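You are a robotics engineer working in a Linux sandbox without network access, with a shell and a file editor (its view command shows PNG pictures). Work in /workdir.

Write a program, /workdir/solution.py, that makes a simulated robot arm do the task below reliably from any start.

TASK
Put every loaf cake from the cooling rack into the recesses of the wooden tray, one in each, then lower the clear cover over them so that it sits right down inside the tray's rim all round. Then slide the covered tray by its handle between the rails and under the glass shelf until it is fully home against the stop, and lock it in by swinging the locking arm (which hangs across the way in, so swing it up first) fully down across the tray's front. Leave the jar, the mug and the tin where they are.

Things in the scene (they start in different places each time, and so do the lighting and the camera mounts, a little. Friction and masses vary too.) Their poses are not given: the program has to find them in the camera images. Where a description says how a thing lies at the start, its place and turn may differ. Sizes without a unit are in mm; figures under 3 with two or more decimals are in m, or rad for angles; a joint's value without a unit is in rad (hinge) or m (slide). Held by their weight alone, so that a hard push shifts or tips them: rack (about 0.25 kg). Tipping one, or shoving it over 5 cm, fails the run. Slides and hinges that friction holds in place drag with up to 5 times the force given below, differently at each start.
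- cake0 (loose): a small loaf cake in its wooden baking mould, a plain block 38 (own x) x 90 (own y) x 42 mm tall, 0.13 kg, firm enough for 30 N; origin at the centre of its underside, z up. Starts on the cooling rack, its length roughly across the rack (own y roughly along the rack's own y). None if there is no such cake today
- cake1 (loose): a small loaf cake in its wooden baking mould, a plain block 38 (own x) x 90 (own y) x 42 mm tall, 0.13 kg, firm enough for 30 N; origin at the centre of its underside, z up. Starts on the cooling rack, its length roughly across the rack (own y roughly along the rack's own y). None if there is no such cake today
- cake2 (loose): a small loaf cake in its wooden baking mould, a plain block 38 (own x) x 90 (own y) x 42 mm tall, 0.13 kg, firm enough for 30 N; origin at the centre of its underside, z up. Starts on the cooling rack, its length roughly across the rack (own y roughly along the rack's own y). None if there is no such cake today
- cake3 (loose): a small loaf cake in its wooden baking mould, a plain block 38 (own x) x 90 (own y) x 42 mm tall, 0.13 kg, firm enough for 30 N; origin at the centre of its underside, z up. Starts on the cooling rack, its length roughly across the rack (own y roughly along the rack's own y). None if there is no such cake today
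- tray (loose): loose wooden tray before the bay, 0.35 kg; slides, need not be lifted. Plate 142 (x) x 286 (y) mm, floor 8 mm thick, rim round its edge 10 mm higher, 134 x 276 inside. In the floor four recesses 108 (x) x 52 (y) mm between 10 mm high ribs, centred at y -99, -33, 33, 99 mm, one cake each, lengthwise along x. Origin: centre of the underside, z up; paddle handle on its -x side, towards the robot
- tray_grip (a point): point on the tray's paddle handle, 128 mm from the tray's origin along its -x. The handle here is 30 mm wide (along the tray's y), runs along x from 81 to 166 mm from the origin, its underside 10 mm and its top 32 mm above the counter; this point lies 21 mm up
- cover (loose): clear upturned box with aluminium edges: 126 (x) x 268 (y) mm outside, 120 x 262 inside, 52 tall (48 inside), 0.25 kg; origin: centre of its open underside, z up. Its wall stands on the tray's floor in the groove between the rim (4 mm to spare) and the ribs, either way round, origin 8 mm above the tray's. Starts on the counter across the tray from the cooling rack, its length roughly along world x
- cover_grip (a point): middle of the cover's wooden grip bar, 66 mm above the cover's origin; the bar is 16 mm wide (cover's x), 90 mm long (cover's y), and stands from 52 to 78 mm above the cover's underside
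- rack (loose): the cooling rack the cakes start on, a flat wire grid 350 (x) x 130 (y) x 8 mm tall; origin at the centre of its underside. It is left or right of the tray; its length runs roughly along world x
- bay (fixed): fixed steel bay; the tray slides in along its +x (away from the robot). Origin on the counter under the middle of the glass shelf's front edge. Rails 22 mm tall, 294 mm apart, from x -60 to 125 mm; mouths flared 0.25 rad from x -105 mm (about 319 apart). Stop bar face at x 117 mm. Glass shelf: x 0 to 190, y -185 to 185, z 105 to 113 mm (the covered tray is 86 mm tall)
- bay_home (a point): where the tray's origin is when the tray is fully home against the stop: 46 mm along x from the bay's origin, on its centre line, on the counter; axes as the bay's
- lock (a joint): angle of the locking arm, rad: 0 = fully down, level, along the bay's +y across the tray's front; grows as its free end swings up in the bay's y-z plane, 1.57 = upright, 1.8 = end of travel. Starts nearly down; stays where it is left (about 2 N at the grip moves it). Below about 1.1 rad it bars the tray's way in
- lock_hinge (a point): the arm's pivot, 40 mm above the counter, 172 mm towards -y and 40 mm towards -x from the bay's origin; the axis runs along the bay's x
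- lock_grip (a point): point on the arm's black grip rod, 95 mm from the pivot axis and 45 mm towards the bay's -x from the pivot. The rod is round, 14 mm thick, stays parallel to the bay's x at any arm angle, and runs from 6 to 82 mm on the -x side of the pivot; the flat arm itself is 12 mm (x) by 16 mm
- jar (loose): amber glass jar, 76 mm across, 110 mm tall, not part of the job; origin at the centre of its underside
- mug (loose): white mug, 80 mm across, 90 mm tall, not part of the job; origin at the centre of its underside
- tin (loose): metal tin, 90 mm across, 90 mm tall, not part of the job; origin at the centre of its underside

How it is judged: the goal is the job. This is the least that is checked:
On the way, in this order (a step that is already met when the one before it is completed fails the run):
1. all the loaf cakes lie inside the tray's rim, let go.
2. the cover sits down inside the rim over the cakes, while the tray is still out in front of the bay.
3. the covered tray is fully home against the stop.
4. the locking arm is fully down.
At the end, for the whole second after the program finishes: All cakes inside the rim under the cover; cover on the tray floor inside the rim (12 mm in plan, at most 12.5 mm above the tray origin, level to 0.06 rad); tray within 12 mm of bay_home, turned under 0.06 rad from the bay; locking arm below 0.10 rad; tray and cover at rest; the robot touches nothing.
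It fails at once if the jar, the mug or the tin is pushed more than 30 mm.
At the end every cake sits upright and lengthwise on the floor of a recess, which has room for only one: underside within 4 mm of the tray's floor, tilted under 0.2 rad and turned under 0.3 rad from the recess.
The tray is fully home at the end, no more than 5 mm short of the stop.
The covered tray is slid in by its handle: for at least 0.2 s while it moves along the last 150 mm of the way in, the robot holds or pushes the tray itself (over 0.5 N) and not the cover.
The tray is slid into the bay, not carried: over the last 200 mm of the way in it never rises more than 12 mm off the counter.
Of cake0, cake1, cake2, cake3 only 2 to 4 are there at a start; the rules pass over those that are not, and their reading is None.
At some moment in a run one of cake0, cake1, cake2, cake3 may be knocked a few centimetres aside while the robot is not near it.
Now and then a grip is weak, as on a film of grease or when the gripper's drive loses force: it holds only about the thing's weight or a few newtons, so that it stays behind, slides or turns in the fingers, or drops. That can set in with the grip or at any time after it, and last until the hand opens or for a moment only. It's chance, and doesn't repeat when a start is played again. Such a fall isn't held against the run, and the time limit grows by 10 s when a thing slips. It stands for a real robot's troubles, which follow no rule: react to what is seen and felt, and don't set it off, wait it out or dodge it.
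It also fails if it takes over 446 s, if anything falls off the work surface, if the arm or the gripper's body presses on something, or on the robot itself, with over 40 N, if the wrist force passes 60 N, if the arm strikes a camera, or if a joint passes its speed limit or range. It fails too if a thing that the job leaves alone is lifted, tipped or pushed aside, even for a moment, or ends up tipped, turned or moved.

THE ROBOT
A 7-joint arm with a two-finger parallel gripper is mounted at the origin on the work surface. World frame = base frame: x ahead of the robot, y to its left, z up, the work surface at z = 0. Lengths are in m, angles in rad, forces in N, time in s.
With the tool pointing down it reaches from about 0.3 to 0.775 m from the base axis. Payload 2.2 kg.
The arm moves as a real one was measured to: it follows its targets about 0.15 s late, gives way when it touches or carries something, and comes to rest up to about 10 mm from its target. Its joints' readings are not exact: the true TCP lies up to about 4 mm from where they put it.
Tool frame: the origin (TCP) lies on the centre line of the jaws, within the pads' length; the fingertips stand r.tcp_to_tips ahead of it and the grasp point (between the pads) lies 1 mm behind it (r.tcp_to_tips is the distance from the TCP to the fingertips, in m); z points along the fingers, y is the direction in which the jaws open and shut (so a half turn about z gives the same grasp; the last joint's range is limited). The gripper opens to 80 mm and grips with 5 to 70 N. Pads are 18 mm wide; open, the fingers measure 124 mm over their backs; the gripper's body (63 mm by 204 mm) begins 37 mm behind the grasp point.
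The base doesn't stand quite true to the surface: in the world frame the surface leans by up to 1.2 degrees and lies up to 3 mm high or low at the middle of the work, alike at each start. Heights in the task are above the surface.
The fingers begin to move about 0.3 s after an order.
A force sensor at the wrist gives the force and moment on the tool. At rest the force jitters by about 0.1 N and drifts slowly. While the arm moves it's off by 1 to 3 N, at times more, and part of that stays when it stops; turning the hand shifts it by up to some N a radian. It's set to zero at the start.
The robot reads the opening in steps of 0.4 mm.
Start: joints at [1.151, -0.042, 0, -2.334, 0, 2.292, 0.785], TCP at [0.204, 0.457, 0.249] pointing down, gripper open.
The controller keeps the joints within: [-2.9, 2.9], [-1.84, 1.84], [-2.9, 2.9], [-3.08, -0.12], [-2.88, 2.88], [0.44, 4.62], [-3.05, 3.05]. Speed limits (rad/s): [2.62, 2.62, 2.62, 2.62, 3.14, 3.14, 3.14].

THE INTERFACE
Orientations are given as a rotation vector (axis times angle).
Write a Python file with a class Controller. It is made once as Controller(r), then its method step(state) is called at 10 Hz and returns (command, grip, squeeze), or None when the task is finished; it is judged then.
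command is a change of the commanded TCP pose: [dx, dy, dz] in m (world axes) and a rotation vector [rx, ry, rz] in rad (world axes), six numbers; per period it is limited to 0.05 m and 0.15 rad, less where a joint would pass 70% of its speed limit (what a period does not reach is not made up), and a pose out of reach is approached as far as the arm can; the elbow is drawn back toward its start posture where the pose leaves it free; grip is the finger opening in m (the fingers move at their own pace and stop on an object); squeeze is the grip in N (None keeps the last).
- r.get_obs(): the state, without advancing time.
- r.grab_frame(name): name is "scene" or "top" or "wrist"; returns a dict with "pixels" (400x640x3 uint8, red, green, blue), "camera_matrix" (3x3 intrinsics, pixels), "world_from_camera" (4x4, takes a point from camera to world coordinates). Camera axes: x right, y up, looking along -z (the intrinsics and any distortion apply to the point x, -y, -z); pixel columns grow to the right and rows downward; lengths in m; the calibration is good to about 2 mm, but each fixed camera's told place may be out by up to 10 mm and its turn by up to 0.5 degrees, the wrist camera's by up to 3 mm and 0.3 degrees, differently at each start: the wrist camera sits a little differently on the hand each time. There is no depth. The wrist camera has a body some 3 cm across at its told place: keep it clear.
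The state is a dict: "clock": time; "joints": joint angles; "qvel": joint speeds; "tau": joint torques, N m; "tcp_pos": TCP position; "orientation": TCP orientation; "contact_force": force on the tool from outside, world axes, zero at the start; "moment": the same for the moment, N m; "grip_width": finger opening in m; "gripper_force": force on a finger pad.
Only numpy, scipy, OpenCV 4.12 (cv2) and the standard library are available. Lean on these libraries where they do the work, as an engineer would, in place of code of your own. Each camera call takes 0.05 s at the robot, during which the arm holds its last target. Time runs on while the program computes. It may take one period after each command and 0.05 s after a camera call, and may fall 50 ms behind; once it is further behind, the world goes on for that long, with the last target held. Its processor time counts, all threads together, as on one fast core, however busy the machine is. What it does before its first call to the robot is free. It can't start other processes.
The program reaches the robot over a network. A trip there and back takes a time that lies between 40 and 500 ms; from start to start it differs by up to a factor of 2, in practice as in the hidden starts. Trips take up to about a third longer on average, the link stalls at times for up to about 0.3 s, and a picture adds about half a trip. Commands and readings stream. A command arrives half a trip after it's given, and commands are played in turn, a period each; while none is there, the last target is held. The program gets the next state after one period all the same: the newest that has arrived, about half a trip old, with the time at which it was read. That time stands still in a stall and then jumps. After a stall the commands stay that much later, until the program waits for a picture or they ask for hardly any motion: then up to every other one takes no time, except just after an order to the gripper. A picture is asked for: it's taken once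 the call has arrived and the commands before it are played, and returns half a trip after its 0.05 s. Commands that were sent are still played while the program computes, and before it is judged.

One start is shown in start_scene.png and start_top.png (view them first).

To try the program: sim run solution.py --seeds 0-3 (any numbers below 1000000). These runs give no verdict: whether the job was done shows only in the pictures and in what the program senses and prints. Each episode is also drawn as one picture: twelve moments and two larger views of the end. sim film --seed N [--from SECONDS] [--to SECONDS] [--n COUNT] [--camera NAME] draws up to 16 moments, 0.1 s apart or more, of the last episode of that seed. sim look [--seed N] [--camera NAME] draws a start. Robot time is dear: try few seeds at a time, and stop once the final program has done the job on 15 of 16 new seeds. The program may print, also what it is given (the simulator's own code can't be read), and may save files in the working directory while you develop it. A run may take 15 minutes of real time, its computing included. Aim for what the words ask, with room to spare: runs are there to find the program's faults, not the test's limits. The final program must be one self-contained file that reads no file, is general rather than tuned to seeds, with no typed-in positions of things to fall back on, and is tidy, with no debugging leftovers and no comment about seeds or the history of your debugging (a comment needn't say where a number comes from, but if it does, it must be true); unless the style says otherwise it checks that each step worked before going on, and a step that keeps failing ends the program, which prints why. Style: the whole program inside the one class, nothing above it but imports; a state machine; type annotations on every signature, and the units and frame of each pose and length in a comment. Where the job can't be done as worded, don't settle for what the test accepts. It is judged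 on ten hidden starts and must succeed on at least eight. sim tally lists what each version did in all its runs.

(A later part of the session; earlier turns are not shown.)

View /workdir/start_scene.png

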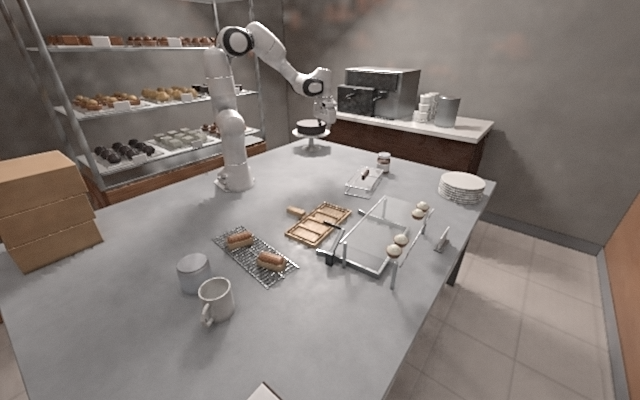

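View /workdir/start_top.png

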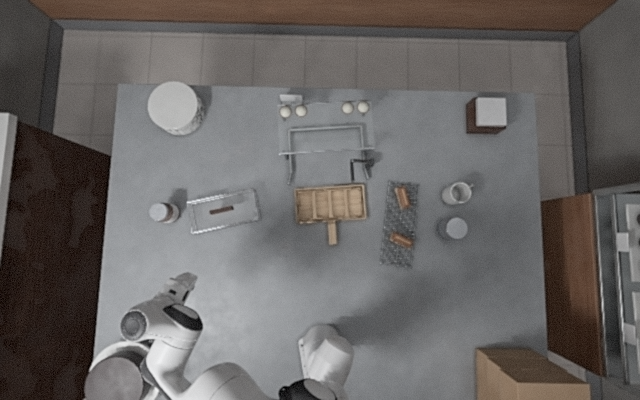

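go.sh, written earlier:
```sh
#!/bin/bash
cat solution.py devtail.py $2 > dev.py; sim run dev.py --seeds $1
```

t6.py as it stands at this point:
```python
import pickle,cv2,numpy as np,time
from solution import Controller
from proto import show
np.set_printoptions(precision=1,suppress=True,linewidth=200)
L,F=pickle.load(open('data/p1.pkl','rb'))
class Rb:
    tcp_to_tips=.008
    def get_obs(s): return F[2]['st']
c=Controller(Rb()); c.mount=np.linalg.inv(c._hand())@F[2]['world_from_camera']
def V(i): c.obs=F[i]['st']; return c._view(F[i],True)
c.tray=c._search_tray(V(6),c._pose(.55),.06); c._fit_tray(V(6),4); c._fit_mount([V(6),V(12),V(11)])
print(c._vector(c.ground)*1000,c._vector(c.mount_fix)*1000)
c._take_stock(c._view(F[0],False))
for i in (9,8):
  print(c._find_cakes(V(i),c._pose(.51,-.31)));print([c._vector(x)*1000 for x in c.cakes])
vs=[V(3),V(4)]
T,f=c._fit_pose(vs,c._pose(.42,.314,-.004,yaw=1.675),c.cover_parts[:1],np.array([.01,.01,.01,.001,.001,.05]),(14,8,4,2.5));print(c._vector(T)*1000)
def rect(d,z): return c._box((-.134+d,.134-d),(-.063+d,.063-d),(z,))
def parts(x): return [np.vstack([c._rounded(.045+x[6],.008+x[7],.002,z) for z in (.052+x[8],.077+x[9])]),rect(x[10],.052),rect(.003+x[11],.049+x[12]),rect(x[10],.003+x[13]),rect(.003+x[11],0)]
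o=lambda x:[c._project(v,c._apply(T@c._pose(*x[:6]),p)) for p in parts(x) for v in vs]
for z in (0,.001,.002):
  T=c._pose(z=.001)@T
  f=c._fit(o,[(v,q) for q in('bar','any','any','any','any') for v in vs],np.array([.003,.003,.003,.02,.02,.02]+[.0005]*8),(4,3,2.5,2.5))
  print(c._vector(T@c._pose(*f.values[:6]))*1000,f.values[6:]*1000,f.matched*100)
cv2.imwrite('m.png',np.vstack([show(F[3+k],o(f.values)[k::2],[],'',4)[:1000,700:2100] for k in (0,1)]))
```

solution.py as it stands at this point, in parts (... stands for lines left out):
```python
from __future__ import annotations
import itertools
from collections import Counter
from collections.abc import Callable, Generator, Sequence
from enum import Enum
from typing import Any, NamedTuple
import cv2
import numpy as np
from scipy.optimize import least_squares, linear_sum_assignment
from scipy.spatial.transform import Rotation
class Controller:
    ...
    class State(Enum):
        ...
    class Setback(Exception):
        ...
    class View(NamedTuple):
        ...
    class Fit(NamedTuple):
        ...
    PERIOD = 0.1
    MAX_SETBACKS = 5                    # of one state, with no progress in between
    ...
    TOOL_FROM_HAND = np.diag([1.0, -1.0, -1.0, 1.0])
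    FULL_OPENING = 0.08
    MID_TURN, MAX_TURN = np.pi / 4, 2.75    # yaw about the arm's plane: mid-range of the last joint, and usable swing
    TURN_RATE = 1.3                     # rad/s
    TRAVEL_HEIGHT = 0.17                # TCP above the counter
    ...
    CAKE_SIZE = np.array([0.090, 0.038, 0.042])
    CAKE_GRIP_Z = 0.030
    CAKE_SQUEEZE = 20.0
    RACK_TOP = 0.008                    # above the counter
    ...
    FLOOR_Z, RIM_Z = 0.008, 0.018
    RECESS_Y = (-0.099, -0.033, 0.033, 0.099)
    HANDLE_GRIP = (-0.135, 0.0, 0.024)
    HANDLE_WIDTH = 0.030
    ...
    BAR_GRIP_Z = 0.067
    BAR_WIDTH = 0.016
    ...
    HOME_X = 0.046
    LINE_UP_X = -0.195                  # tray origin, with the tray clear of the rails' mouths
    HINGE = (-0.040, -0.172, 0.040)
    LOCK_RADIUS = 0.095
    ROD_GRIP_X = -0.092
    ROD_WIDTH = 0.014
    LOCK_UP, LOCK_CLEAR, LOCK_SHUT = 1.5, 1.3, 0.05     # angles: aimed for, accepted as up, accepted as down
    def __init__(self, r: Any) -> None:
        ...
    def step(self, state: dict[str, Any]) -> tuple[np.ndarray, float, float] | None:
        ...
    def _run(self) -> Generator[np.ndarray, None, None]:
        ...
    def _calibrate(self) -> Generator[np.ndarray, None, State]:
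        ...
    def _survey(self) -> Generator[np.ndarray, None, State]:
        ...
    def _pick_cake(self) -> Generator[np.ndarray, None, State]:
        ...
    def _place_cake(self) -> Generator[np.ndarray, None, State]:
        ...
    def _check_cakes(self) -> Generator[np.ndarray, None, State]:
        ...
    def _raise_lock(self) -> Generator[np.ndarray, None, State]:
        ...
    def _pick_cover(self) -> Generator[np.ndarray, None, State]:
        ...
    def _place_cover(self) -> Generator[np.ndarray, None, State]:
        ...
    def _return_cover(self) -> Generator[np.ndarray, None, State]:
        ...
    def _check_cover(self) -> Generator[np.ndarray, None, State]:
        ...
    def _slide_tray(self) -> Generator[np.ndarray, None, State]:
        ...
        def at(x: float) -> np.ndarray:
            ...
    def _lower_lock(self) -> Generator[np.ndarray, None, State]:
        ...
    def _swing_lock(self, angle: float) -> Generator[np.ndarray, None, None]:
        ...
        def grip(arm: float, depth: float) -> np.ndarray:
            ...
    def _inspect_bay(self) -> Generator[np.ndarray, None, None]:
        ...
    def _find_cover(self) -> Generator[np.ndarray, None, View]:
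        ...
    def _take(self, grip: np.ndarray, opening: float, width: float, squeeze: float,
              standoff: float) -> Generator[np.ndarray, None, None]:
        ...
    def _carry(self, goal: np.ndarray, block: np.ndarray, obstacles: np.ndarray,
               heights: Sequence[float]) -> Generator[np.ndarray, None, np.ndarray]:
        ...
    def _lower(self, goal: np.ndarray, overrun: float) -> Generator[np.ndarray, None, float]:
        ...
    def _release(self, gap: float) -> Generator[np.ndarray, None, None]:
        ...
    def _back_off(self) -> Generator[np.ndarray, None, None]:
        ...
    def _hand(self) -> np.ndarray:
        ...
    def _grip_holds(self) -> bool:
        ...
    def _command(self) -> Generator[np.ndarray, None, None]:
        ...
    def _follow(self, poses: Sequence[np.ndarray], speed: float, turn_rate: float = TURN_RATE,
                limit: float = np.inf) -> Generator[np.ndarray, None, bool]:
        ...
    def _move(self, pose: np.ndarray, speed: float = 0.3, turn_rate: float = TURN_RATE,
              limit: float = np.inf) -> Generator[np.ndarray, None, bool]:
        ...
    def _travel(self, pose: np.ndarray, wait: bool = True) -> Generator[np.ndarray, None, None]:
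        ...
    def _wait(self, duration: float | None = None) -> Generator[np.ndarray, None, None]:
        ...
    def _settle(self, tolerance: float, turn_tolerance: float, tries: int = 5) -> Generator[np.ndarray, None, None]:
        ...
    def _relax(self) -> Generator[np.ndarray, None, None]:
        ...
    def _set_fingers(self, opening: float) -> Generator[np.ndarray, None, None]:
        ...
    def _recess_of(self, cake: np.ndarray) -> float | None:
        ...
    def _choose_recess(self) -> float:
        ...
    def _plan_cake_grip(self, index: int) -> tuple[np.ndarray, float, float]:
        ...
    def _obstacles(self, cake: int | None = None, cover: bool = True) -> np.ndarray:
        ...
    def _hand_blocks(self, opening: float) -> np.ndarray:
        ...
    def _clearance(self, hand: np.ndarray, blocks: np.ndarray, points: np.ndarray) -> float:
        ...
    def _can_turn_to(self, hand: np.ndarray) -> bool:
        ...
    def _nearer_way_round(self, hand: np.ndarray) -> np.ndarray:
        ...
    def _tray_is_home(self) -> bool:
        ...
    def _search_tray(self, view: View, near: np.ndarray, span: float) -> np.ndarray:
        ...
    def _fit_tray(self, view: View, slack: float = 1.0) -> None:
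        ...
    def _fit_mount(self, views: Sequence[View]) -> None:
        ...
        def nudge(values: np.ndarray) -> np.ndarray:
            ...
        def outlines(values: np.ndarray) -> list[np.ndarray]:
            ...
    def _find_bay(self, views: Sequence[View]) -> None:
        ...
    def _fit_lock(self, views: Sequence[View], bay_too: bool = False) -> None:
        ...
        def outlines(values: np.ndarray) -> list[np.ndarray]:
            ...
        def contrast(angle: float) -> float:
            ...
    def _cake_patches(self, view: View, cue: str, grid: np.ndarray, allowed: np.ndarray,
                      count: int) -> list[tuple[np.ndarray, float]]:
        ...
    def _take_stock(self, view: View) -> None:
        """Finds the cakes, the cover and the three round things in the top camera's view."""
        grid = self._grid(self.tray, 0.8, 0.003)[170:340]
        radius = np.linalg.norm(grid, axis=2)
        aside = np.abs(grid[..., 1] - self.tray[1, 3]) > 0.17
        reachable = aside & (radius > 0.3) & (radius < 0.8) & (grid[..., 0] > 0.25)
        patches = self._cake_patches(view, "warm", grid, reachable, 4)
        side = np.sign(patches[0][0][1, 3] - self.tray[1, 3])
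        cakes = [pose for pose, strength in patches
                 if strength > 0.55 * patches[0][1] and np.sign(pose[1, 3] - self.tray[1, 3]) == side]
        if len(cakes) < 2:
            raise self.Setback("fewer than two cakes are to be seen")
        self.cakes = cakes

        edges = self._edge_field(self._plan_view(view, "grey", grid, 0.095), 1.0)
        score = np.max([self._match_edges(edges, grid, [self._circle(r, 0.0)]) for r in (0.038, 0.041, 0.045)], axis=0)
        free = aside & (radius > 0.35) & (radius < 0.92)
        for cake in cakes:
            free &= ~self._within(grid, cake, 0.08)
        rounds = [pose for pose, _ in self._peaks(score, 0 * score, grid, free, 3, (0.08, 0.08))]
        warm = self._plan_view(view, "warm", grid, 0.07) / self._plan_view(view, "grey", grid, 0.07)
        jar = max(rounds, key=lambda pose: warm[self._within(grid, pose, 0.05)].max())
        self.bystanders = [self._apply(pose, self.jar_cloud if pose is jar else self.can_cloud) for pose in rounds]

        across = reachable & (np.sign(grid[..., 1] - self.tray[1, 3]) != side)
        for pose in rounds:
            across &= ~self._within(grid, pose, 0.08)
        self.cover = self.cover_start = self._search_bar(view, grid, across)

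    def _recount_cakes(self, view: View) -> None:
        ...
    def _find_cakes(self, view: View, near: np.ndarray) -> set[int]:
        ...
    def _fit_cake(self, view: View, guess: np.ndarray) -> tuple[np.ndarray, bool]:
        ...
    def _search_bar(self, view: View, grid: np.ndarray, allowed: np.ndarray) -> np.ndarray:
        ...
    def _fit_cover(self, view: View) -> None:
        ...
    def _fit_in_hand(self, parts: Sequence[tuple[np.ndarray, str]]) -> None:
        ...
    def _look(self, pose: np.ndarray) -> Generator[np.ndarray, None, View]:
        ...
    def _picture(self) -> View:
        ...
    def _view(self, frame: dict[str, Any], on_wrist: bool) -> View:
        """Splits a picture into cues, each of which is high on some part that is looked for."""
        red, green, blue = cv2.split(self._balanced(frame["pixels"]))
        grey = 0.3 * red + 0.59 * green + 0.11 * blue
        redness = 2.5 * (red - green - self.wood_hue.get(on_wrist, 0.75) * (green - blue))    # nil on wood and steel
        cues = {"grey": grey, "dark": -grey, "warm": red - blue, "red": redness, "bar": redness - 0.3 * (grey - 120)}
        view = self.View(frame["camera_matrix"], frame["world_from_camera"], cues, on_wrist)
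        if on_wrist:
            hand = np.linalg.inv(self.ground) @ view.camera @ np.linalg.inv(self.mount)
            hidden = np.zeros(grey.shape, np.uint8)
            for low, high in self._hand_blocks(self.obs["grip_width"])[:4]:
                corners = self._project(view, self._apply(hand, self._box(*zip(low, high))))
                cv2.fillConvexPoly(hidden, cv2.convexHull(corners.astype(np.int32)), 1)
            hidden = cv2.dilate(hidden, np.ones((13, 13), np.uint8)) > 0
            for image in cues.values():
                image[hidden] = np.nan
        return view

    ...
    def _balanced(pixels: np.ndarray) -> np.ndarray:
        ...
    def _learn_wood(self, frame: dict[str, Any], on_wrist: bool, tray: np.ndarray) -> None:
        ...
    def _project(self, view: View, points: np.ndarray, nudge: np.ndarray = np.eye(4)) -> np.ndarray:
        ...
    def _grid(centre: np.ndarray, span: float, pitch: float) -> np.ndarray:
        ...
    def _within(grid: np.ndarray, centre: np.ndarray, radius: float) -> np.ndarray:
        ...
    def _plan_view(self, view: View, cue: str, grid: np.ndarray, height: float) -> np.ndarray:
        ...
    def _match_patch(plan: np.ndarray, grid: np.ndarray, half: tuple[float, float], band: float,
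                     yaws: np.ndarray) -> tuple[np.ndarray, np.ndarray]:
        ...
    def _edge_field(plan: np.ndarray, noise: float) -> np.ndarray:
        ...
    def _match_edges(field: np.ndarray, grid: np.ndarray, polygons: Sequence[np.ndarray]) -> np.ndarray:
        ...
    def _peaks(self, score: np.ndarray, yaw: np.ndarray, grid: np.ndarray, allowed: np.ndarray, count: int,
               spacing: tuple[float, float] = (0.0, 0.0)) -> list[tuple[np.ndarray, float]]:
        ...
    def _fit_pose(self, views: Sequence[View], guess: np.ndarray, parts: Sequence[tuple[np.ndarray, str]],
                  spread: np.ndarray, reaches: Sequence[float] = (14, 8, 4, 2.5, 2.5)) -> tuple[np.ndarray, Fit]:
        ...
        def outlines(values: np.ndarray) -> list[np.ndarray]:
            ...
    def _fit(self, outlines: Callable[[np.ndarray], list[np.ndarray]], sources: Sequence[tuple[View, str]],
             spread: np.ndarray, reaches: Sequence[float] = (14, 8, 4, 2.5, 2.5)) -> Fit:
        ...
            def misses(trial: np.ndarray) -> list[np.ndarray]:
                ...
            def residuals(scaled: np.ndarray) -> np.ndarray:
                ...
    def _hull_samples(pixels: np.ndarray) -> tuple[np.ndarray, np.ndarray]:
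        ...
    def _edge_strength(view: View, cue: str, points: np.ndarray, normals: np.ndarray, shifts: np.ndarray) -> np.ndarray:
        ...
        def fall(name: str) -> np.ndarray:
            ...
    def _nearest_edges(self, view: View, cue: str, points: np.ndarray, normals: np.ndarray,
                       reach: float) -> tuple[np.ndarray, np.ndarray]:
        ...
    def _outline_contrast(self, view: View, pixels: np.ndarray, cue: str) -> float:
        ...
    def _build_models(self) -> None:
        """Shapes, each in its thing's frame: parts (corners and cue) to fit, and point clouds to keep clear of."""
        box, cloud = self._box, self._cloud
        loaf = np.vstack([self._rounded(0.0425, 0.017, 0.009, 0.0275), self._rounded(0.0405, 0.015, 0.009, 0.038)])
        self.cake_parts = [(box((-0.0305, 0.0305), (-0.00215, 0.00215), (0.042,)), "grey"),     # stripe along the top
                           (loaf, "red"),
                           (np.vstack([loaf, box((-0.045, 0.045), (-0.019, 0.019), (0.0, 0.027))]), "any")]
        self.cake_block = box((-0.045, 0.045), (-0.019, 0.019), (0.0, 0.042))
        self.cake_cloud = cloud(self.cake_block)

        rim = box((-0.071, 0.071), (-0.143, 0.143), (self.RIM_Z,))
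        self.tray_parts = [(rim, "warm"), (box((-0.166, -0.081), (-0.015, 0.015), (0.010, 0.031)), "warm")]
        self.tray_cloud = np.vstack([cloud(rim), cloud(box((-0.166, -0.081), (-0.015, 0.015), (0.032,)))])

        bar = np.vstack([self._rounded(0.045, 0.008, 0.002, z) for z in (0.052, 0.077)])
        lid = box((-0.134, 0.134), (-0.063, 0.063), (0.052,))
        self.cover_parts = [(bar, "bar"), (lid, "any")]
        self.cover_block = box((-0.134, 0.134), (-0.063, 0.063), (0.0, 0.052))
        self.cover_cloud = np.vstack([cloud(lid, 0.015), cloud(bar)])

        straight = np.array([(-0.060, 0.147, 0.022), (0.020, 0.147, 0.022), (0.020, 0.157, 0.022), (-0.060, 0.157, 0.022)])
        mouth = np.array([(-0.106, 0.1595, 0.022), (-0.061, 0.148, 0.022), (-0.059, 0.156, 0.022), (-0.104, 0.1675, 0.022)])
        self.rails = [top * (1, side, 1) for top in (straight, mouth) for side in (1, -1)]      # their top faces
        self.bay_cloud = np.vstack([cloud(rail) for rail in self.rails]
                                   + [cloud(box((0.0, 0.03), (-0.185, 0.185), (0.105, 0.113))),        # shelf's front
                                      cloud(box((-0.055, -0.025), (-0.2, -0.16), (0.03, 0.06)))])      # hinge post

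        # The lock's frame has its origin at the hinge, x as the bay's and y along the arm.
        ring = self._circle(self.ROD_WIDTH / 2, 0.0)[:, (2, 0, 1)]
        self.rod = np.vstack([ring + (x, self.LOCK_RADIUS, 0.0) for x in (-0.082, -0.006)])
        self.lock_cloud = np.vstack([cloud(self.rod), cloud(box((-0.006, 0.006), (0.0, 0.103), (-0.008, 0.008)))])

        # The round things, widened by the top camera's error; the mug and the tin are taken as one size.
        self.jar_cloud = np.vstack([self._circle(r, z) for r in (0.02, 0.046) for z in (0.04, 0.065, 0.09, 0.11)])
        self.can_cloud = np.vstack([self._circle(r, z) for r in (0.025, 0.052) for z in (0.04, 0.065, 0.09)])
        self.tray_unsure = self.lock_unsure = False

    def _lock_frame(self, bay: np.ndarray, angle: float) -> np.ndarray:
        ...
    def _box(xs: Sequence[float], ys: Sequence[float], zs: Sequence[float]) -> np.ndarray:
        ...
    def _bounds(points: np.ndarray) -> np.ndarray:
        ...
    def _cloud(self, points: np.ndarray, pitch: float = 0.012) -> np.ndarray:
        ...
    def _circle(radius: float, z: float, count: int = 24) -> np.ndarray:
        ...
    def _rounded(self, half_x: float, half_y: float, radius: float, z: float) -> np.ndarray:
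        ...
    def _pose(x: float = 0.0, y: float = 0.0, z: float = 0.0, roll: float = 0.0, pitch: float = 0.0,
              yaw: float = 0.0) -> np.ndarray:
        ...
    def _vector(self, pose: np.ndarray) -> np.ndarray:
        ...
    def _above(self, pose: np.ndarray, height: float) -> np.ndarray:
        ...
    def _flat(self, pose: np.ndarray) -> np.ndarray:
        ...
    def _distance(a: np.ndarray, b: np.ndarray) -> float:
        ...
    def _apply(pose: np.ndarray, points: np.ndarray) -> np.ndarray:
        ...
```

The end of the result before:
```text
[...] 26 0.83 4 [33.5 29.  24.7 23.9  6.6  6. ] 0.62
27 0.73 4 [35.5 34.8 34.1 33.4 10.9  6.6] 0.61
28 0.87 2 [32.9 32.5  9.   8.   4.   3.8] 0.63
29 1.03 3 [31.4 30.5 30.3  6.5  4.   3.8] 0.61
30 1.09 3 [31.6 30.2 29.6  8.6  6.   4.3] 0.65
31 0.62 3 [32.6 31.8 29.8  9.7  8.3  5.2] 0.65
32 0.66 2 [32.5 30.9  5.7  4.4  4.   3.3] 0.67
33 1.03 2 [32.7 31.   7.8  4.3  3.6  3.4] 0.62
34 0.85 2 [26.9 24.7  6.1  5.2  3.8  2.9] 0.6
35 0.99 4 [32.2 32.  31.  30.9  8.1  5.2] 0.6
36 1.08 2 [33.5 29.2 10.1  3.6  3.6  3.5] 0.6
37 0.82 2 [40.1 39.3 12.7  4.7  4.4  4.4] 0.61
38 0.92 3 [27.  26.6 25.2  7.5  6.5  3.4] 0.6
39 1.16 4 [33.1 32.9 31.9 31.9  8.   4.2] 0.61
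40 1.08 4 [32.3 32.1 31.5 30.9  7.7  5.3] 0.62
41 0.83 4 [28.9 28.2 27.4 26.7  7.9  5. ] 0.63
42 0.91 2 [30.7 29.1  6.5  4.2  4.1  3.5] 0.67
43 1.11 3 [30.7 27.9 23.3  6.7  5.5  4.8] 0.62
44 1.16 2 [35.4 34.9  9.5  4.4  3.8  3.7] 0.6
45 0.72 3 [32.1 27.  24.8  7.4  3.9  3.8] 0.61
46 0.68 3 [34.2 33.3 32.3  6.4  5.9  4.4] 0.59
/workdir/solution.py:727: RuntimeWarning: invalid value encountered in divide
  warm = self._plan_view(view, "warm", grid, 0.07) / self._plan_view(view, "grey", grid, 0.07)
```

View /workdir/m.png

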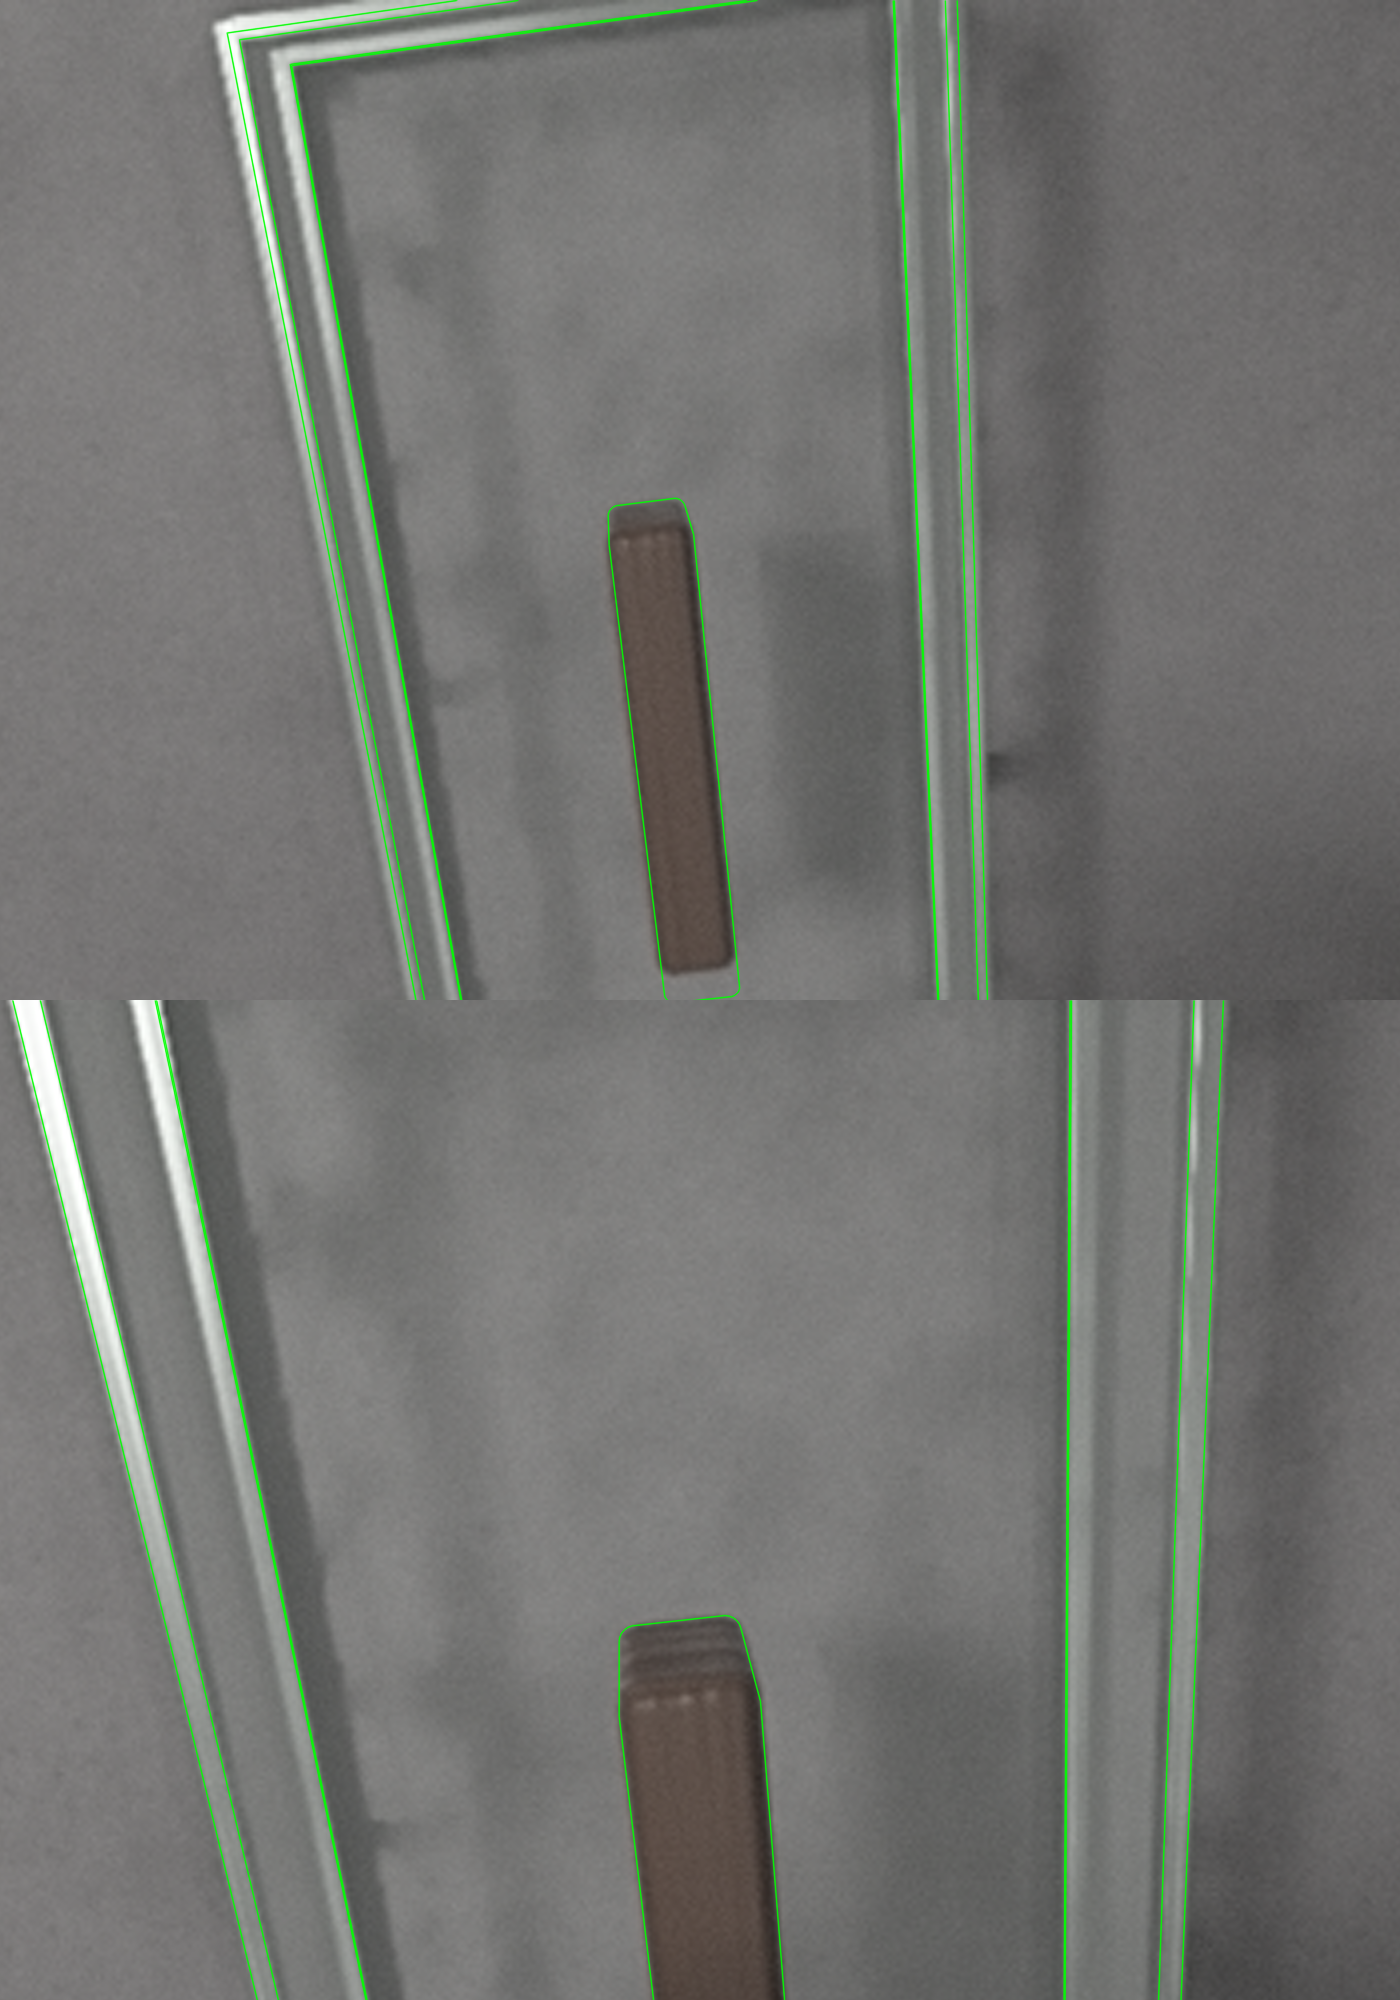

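```bash
cd /workdir; sed -i "s/('bar','any','any','any','any')/('bar','grey','dark','grey','dark')/; s/(4,3,2.5,2.5)/(6,4,3,2.5,2.5)/; s/for z in (0,.001,.002)/for z in (0,1)/" t6.py; python3 t6.py | tail -3
```

View /workdir/m.png

```text
[ 420.2  314.7   -4.5   -0.     0.1 1676.7]
[ 419.3  317.3    0.9    8.9   -2.4 1677.5] [-1.  -0.4 -0.2 -1.1  0.1 -1.3 -1.5  4.1] [100.   99.3  98.4  96.2  85.   87.4  96.7  80.5  77.5  76.6]
[ 419.3  317.3    0.9    8.9   -2.4 1677.5] [-1.  -0.4 -0.2 -1.1  0.1 -1.3 -1.5  4.1] [100.   99.3  98.4  96.2  84.3  87.4  96.7  80.5  77.9  76.2]
```

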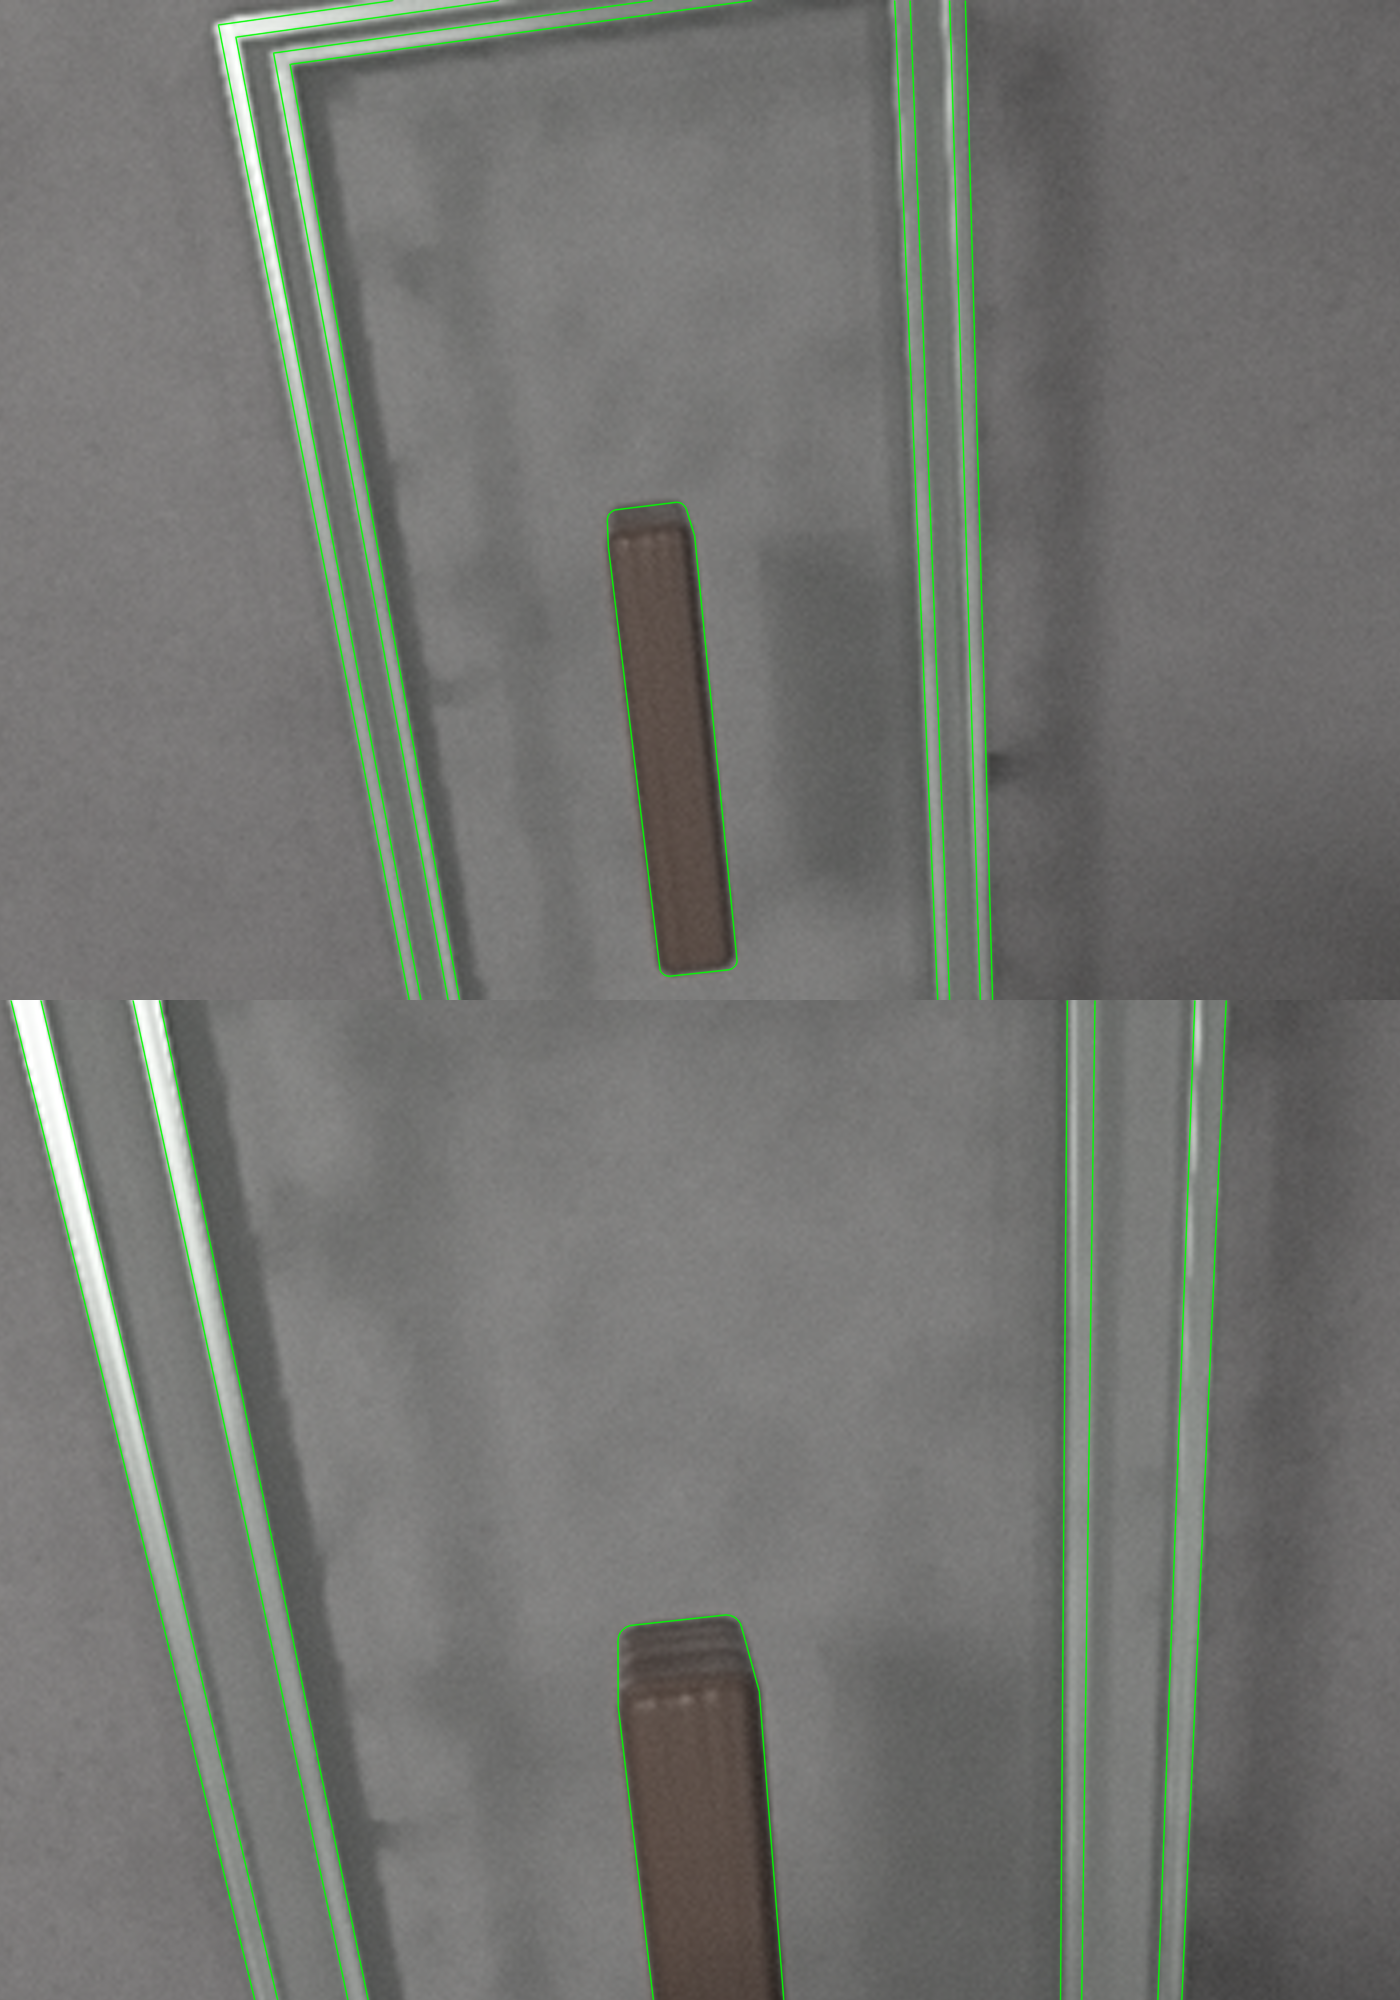

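```bash
cd /workdir; python3 - <<'E'
s=open('solution.py').read()
s=s.replace('''self._rounded(0.045, 0.008, 0.002, z) for z in (0.052, 0.077)''','''self._rounded(0.044, 0.0076, 0.002, z) for z in (0.052, 0.076)''')
s=s.replace('''[(bar, "bar"), (lid, "any")]''','''[(bar, "bar"), (lid, "metal"),      # outer and inner side of the top's aluminium edge
                            (box((-0.1323, 0.1323), (-0.0613, 0.0613), (0.0475,)), "not metal")]''')
s=s.replace('''        cues = {"grey": grey, "dark": -grey, "warm": red - blue, "red": redness, "bar": redness - 0.3 * (grey - 120)}
''','''        metal = grey - 2 * (red - blue)
        cues = {"grey": grey, "dark": -grey, "warm": red - blue, "red": redness, "bar": redness - 0.3 * (grey - 120),
                "metal": metal, "not metal": -metal}
''')
s=s.replace('''/ self._plan_view(view, "grey", grid, 0.07)''','''/ (self._plan_view(view, "grey", grid, 0.07) + 1)''')
open('solution.py','w').write(s)
E
time ./go.sh 1; cat $(ls -t data/*.txt | head -1)
```

```text
seed 1: ran (213.62 s, 7.91 s of it while the program computed)
  peaks (forces smoothed over 0.04 s; joint_speed as a share of its limit): {'wrist_N': 39.07, 'joint_speed': 0.58}
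  printed:
    173 s: could not check the cover: it is not down inside the rim
    178 s: could not pick up the cover: the cover does not fit the picture
    191 s: could not pick up the cover: the fingers shut to 0 mm
    196 s: could not pick up the cover: the cover does not fit the picture
    200 s: could not pick up the cover: the cover does not fit the picture
    209 s: could not pick up the cover: the fingers shut to 0 mm
    Giving up after 5 failures to pick up the cover: the fingers shut to 0 mm
    TAG 069797 cakes [-1.4 98.6  8.  -6.1  1.1  4.6] [ -3.  -94.1  10.6  53.1  -7.4   5.6] [-2.3 33.4  8.9 -8.1  2.5  2.8] [ -1.7 -32.2   8.6  -1.2  -3.8   7.3] cover None tray [-195.8    8.1   -3.1   -4.9   -8.   -32.3] lock 1.328
seed 1 drawn, picture: /workdir/pics/film_3_1.png
1 run
0.0 == _calibrate
5.9   fit#2 ['warm', 'warm'] [100  71] [100 100] [  0.1  -1.2   1.8  17.8 -11.1   5.4]
13.9   fit#6 ['warm', 'warm', 'warm'] [ 99 100  99] [100  53 100] [ 1.4 -2.8  0.2  0.2 -1.2 -0.3  1.3 -2.2 -2.4 -0.3]
13.9   fit#6 ['dark', 'dark', 'any'] [ 77  74  74  98  79  41  71  69 100  93] [100 100 100  79  82  68 100 100 100 100] [-1.3 -0.  -0.5  2.2  5.1  2.2 -6.1]
13.9 lag 0.73 ground [  0.   -0.   -4.4  18.5 -11.6   0. ] fix [ 2.   1.2  0.5  0.3 -2.2 -0.8] top [  7.6 -15.9] tray [561.6  -6.9   0.    0.    0.   35.1] bay [754.7  -3.7  -0.5   2.2   5.1  67.3] rel [-192.9    9.7   -0.5   -2.    -5.2  -32.2] lock 0.439 {False: 0.8078206181526184, True: 0.7005253434181213}
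13.9 == _survey
13.9 [  33.3 -276.3    8.     0.     0.  1644.9] [-231.6 -297.1    8.     0.     0.  1644.9] [-132.3 -291.5    8.     0.     0.  1084.9] [ -50.8 -279.4    8.     0.     0.  1644.9]
13.9 == _pick_cake
18.1   fit#7 ['grey', 'red', 'any'] [97 93 93] [100 100 100] [ -2.    1.   -0.  -13.6  11.6  -5.8]
18.1   fit#7 ['grey', 'red', 'any'] [100  85  91] [100 100 100] [-1.2  0.7 -0.5  3.8  2.4 25.4]
18.1   fit#7 ['grey', 'red', 'any'] [87 94 76] [100  84  85] [ -3.8   1.   -1.2 -26.7   5.6  39.2]
22.2   fit#8 ['grey', 'red', 'any'] [89 78 86] [100 100 100] [  0.1   0.    0.1  -3.7 -10.3  -0.8]
24.3   settle 1.7s [-0.5  0.2 -0.2  0.1 -2.6  3.6]
25.9   settle 0.8s [ 0.1 -0.3  0.1  0.7  0.4  3.7]
27.2 == _place_cake
34.5   fit#9 ['grey', 'red', 'any'] [85 73 90] [66 46 39] [ 0.1 -0.1 -0.1  1.8 -3.8 -6.3]
34.5   in hand [  0.1  -0.1 -30.1   1.8  -3.8  -6.3]
36.6   settle 1.8s [-1.4 -0.4  0.  -0.8  2.3  0.2]
38.5   lowered -0.5 [-0.4  0.1  2.9] [-1.1 -0.4  2.5 -2.4  0.7  0.1]
39.9 == _check_cakes
42.6   fit#10 ['warm', 'warm'] [100  74] [100 100] [-0.  -0.4 -0.1 -0.4  0.2  5. ]
42.6   fit#10 ['grey', 'red', 'any'] [100  93  72] [100 100 100] [  0.2   0.   -0.5 -23.5  12.3  45.5]
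42.6 [ -2.4  98.2   7.6 -23.1  12.1  10.4] [-231.5 -296.7    8.    -0.2   -0.4 1645. ] [-132.1 -299.2    6.8  -26.7    5.1 1124.2] [ -49.8 -285.1    8.   -13.9   11.3 1639.2]
42.6 == _pick_cake
45.6   fit#11 ['grey', 'red', 'any'] [100  88  87] [100 100 100] [ 0.   0.8  0.6 -3.8 -0.1  0.2]
45.6   fit#11 ['grey', 'red', 'any'] [100  86  85] [95 93 93] [  0.5   2.9   0.6 -14.8   2.1  43.1]
45.6   fit#11 ['grey', 'red', 'any'] [100  82  84] [73 59 66] [  3.8   1.9  -2.4  51.8 141.2   9.4]
45.6   fit#11 ['grey', 'red', 'any'] [19 45 60] [100 100 100] [ -6.7  -1.6   5.3 -16.7  24.3 -38.8]
48.7   fit#12 ['grey', 'red', 'any'] [89 77 84] [100 100 100] [-0.4  0.1 -1.   2.2  6.1  2.4]
50.7   settle 1.6s [-0.5  0.3  0.1  0.8 -2.5 -8. ]
52.3   settle 0.8s [ 0.4  0.1  0.1  0.  -2.1 -7.7]
53.5 == _place_cake
58.7   fit#13 ['grey', 'red', 'any'] [87 59 83] [65 46 38] [ -0.2  -0.1  -0.1  -1.8 -17.   -0.1]
58.7   in hand [ -0.2  -0.1 -30.1  -1.8 -17.   -0.1]
60.6   settle 1.6s [ 0.1  0.4 -0.2 -3.  -2.6  1.2]
62.5   lowered 0.5 [-0.4 -0.1  3.2] [-1.9  0.8  3.5  0.5 16.1 -2.6]
64.0 == _check_cakes
66.6   fit#14 ['warm', 'warm'] [100  77] [100 100] [-0.  -0.  -0.1 -0.8  0.3  5.3]
66.6   fit#14 ['grey', 'red', 'any'] [100  89  69] [100 100 100] [  0.3   0.   -0.5 -22.6   8.6  41.3]
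66.6   fit#14 ['grey', 'red', 'any'] [100  82  73] [100 100 100] [-1.5  2.5 -2.2 61.2 26.1 44.1]
66.6 [ -2.2  98.1   7.7 -21.7   8.3   6. ] [-233.3 -303.4    8.4  -15.2    1.3 1687.8] [-4.2 36.6  5.9 62.1 25.8  8.8] [ -49.8 -285.1    7.9  -14.    10.8 1638.9]
66.6 == _pick_cake
69.7   fit#15 ['grey', 'red', 'any'] [88 78 89] [100 100 100] [ -1.2   1.   -0.6  55.6 155.  -25.1]
69.7   fit#15 ['grey', 'red', 'any'] [27 41 56] [100  87  85] [  0.3  -1.4   6.5 109.6  23.6 -53.2]
73.0   fit#16 ['grey', 'red', 'any'] [89 79 79] [100 100 100] [-0.2 -0.2 -0.1  2.4  7.6  0.4]
75.0   settle 1.6s [-1.7  0.4  0.8  0.4  1.1 -0.2]
76.6   settle 0.8s [-0.9  0.5  0.8 -3.5 -4.3  3.4]
77.8 == _place_cake
83.6   fit#17 ['grey', 'red', 'any'] [100  66  86] [68 47 39] [-0.3  0.1 -0.9  0.3 -6.2 -3.8]
83.6   in hand [   0.3   -0.1  -30.9    0.3   -6.2 3137.8]
87.8   settle 3.9s [-0.4 -0.1  0.3  0.6 -1.   0.3]
89.7   lowered 0.3 [-0.5 -0.2  2.3] [-2.   0.4  3.3  3.7 15.2  0.2]
91.1 == _check_cakes
93.7   fit#18 ['warm', 'warm'] [100  75] [100 100] [-0.  -0.  -0.2 -1.  -0.   4.9]
93.7   fit#18 ['grey', 'red', 'any'] [100  85  92] [100 100 100] [ 0.9 -0.3 -0.1 -1.8  2.  42.3]
93.7   fit#18 ['grey', 'red', 'any'] [100  97  92] [100 100 100] [ 0.3 -0.3 -0.5 -1.9 -1.6 37.3]
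93.7   fit#18 ['grey', 'red', 'any'] [100  97  77] [100 100 100] [ 0.5  0.6 -0.6 -7.4  5.7 43. ]
93.7 [-2.1 98.7  7.6 -6.5  5.7  8.1] [-233.1 -303.5    8.5  -14.9    1.2 1688.3] [-2.5 33.8  7.7 -1.  -1.6  2.4] [ -2.2 -32.2   8.   -0.8   2.    7.5]
93.7 == _pick_cake
96.9   fit#19 ['grey', 'red', 'any'] [100  86  66] [100 100 100] [  0.7   0.4   1.2  -7.5   3.9 -44.5]
101.2   fit#20 ['grey', 'red', 'any'] [90 88 75] [100 100 100] [-0.1  0.6 -1.2 15.3  5.7  0.4]
103.3   settle 1.6s [-0.3  0.5  0.1 -2.1  0.5  0.6]
104.9   settle 0.8s [-0.1 -0.3 -0.  -5.8 -2.3  0.6]
106.1 == _place_cake
112.2   fit#21 ['grey', 'red', 'any'] [88 67 83] [65 46 38] [ 0.2  0.  -0.1 -3.1 -1.8 -0.4]
112.2   in hand [  -0.2   -0.   -30.1   -3.1   -1.8 3141.2]
115.6   settle 3.1s [-1.3  0.2  1.6 -1.8 -3.  -0.4]
117.5   lowered 0.3 [-0.8  0.4  1.5] [-3.3  0.9  3.3  4.5 16.6 -0. ]
118.9 == _check_cakes
121.6   fit#22 ['warm', 'warm'] [98 76] [100 100] [-0.  -0.1 -0.2 -0.8  0.1  4.9]
121.6   fit#22 ['grey', 'red', 'any'] [100  85  79] [100 100 100] [  0.8   1.3   1.5  53.5  -0.3 -39.2]
121.6   fit#22 ['grey', 'red', 'any'] [100  81  97] [100 100 100] [ 1.3 -0.2  0.2 -0.7 -3.8 43.1]
121.6   fit#22 ['grey', 'red', 'any'] [100  90  93] [100 100 100] [-0.1 -0.3 -1.1 -4.6  5.5 41.6]
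121.6   fit#22 ['grey', 'red', 'any'] [100  90  83] [100 100 100] [-0.8  1.3 -2.2 -7.1 28.6 54. ]
121.6 [-3.4 99.5  6.1 -6.4 28.5 19.2] [ -2.6 -94.7   9.6  54.3  -0.4   5.9] [-2.9 33.8  7.1 -3.8  5.4  6.7] [ -1.8 -32.2   8.4   0.1  -3.9   8.3]
121.6 == _raise_lock
129.8   settle 4.1s [-0.4  0.1  0.4 -1.  -1.9  0. ]
132.0   settle 1.6s [-1.3  0.2  1.5 -0.  -0.4  0. ]
139.9   fit#23 ['dark'] [66] [100] [ 0.1 -0.1 -0.3  0.  -0.   0.1 -2.4]
139.9 tray in bay [-193.     9.2   -0.7   -2.8   -5.1  -32.4] lock 1.328
139.9 == _check_cakes
142.4   fit#24 ['warm', 'warm'] [100  74] [100  39] [ 0.   0.7 -0.1  0.1 -1.   5.3]
142.4   fit#24 ['grey', 'red', 'any'] [100  76  89] [100 100 100] [ 0.3  1.8  2.6 53.1 -8.5 41. ]
142.4   fit#24 ['grey', 'red', 'any'] [100  89  96] [100 100 100] [-0.6 -0.3  0.5 -1.2 -4.9 42.7]
142.4   fit#24 ['grey', 'red', 'any'] [100  86  83] [100 100 100] [ 0.6 -0.7  0.9 -8.   1.4 38.2]
142.4   fit#24 ['grey', 'red', 'any'] [100  91  87] [100 100 100] [ 1.1  0.4 -0.  -6.   0.  39.9]
142.4 [-1.4 98.6  8.  -6.1  1.1  4.6] [ -3.  -94.1  10.6  53.1  -7.4   5.6] [-2.3 33.4  8.9 -8.1  2.5  2.8] [ -1.7 -32.2   8.6  -1.2  -3.8   7.3]
142.4 == _pick_cover
146.1   fit#25 ['bar'] [99] [100] [  0.1  -0.8   2.2   0.3  -6.6 -21. ]
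146.1   fit#25 ['bar', 'metal', 'not metal'] [94 91 80] [100  71  72] [-1.5  0.5 -2.6  5.3 12.3  0.9]
150.8   settle 3.2s [-0.9 -0.5  1.6  2.8 -0.2  3.1]
153.1   settle 1.6s [-0.5 -0.5  0.7  0.5  1.5  2.3]
154.3 == _place_cover
160.7   fit#26 ['bar', 'metal', 'not metal'] [90 98 31] [48 29 30] [ 0.9 -0.3 -0.4 -0.4 -9.8 -0.8]
160.7   in hand [  0.9  -0.3 -67.4  -0.4  -9.8  -0.8]
163.1   settle 2.2s [  0.5   0.2   0.9 -10.   -1.    2.4]
164.4   fit#27 ['bar', 'metal', 'not metal'] [87 98 22] [48 29 30] [-0.  -0.   0.  -0.5  0.7  0.4]
164.4   in hand [  0.9  -0.3 -67.4  -0.8  -9.1  -0.4]
167.4   settle 2.4s [ 0.4 -0.  -0.5  0.7 -0.1 -0.2]
169.3   lowered -0.3 [-0.5 -0.1  4.2] [-1.1 -0.1  2.7 -0.6  1.2 -0.4]
170.7 == _check_cover
173.1   fit#28 ['bar'] [48] [100] [ 4.5 -1.3  0.6  2.5 -6.2 39.5]
173.1   fit#28 ['bar', 'metal', 'not metal'] [53 44 37] [100  82  83] [ 0.6  0.2  0.7 -1.7 -0.7  0.9]
173.1   fit#28 ['warm', 'warm'] [98 37] [ 71 100] [-2.9 -2.  -2.5 -3.  -1.8 -0.4]
173.1 SETBACK it is not down inside the rim
173.1 == _back_off
174.4 == _pick_cover
177.7   fit#29 ['bar'] [45] [100] [  1.2   0.2   6.1 -11.5 -15.3  -3.5]
177.7   fit#29 ['bar', 'metal', 'not metal'] [49 39 43] [100  65  66] [ -1.5  -1.   -1.7 -16.2  16.7   2.7]
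177.7 SETBACK the cover does not fit the picture
177.7 == _back_off
180.5 == _pick_cover
182.8   fit#30 ['bar'] [70] [100] [ -5.7  -1.9 -17.  -18.   -3.6   7.6]
182.8   fit#30 ['bar', 'metal', 'not metal'] [58 35 38] [100  72  73] [-2.4  2.2 -2.1 31.6 27.3 -2.2]
186.9   settle 2.5s [-0.1  0.2 -0.3 -0.5  0.3  1. ]
189.2   settle 1.6s [ 1.3  0.1 18.2 -1.  -6.8  0.8]
190.8 SETBACK the fingers shut to 0 mm
190.8 == _back_off
193.7 == _pick_cover
196.2   fit#31 ['bar'] [56] [100] [  4.6  -2.5   5.8   3.7   9.  -81.5]
196.2   fit#31 ['bar', 'metal', 'not metal'] [46 37 36] [100  66  67] [-0.9  0.5 -3.9 19.8  5.2  6.6]
196.2 SETBACK the cover does not fit the picture
196.2 == _back_off
197.4 == _pick_cover
199.6   fit#32 ['bar'] [55] [100] [  2.9  -0.9   8.9   5.7  42.9 -54.6]
199.6   fit#32 ['bar', 'metal', 'not metal'] [47 37 36] [100  62  62] [  1.5   2.1   3.6  38.  -23.6  -7.2]
199.6 SETBACK the cover does not fit the picture
199.6 == _back_off
200.9 == _pick_cover
203.1   fit#33 ['bar'] [56] [100] [  3.3  -1.   12.8   8.9  41.7 -62.7]
203.1   fit#33 ['bar', 'metal', 'not metal'] [57 39 35] [100  61  62] [  1.3   0.6   1.7   6.4 -19.9   6.7]
206.3   settle 1.7s [-0.8  0.7  1.1 -2.1  2.5  6.7]
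207.8   settle 0.8s [-1.2 -0.6  1.1 -3.5  3.7  4.6]
209.2 SETBACK the fingers shut to 0 mm
209.2 == _back_off

real	1m38.528s
user	0m0.027s
sys	0m0.003s
```

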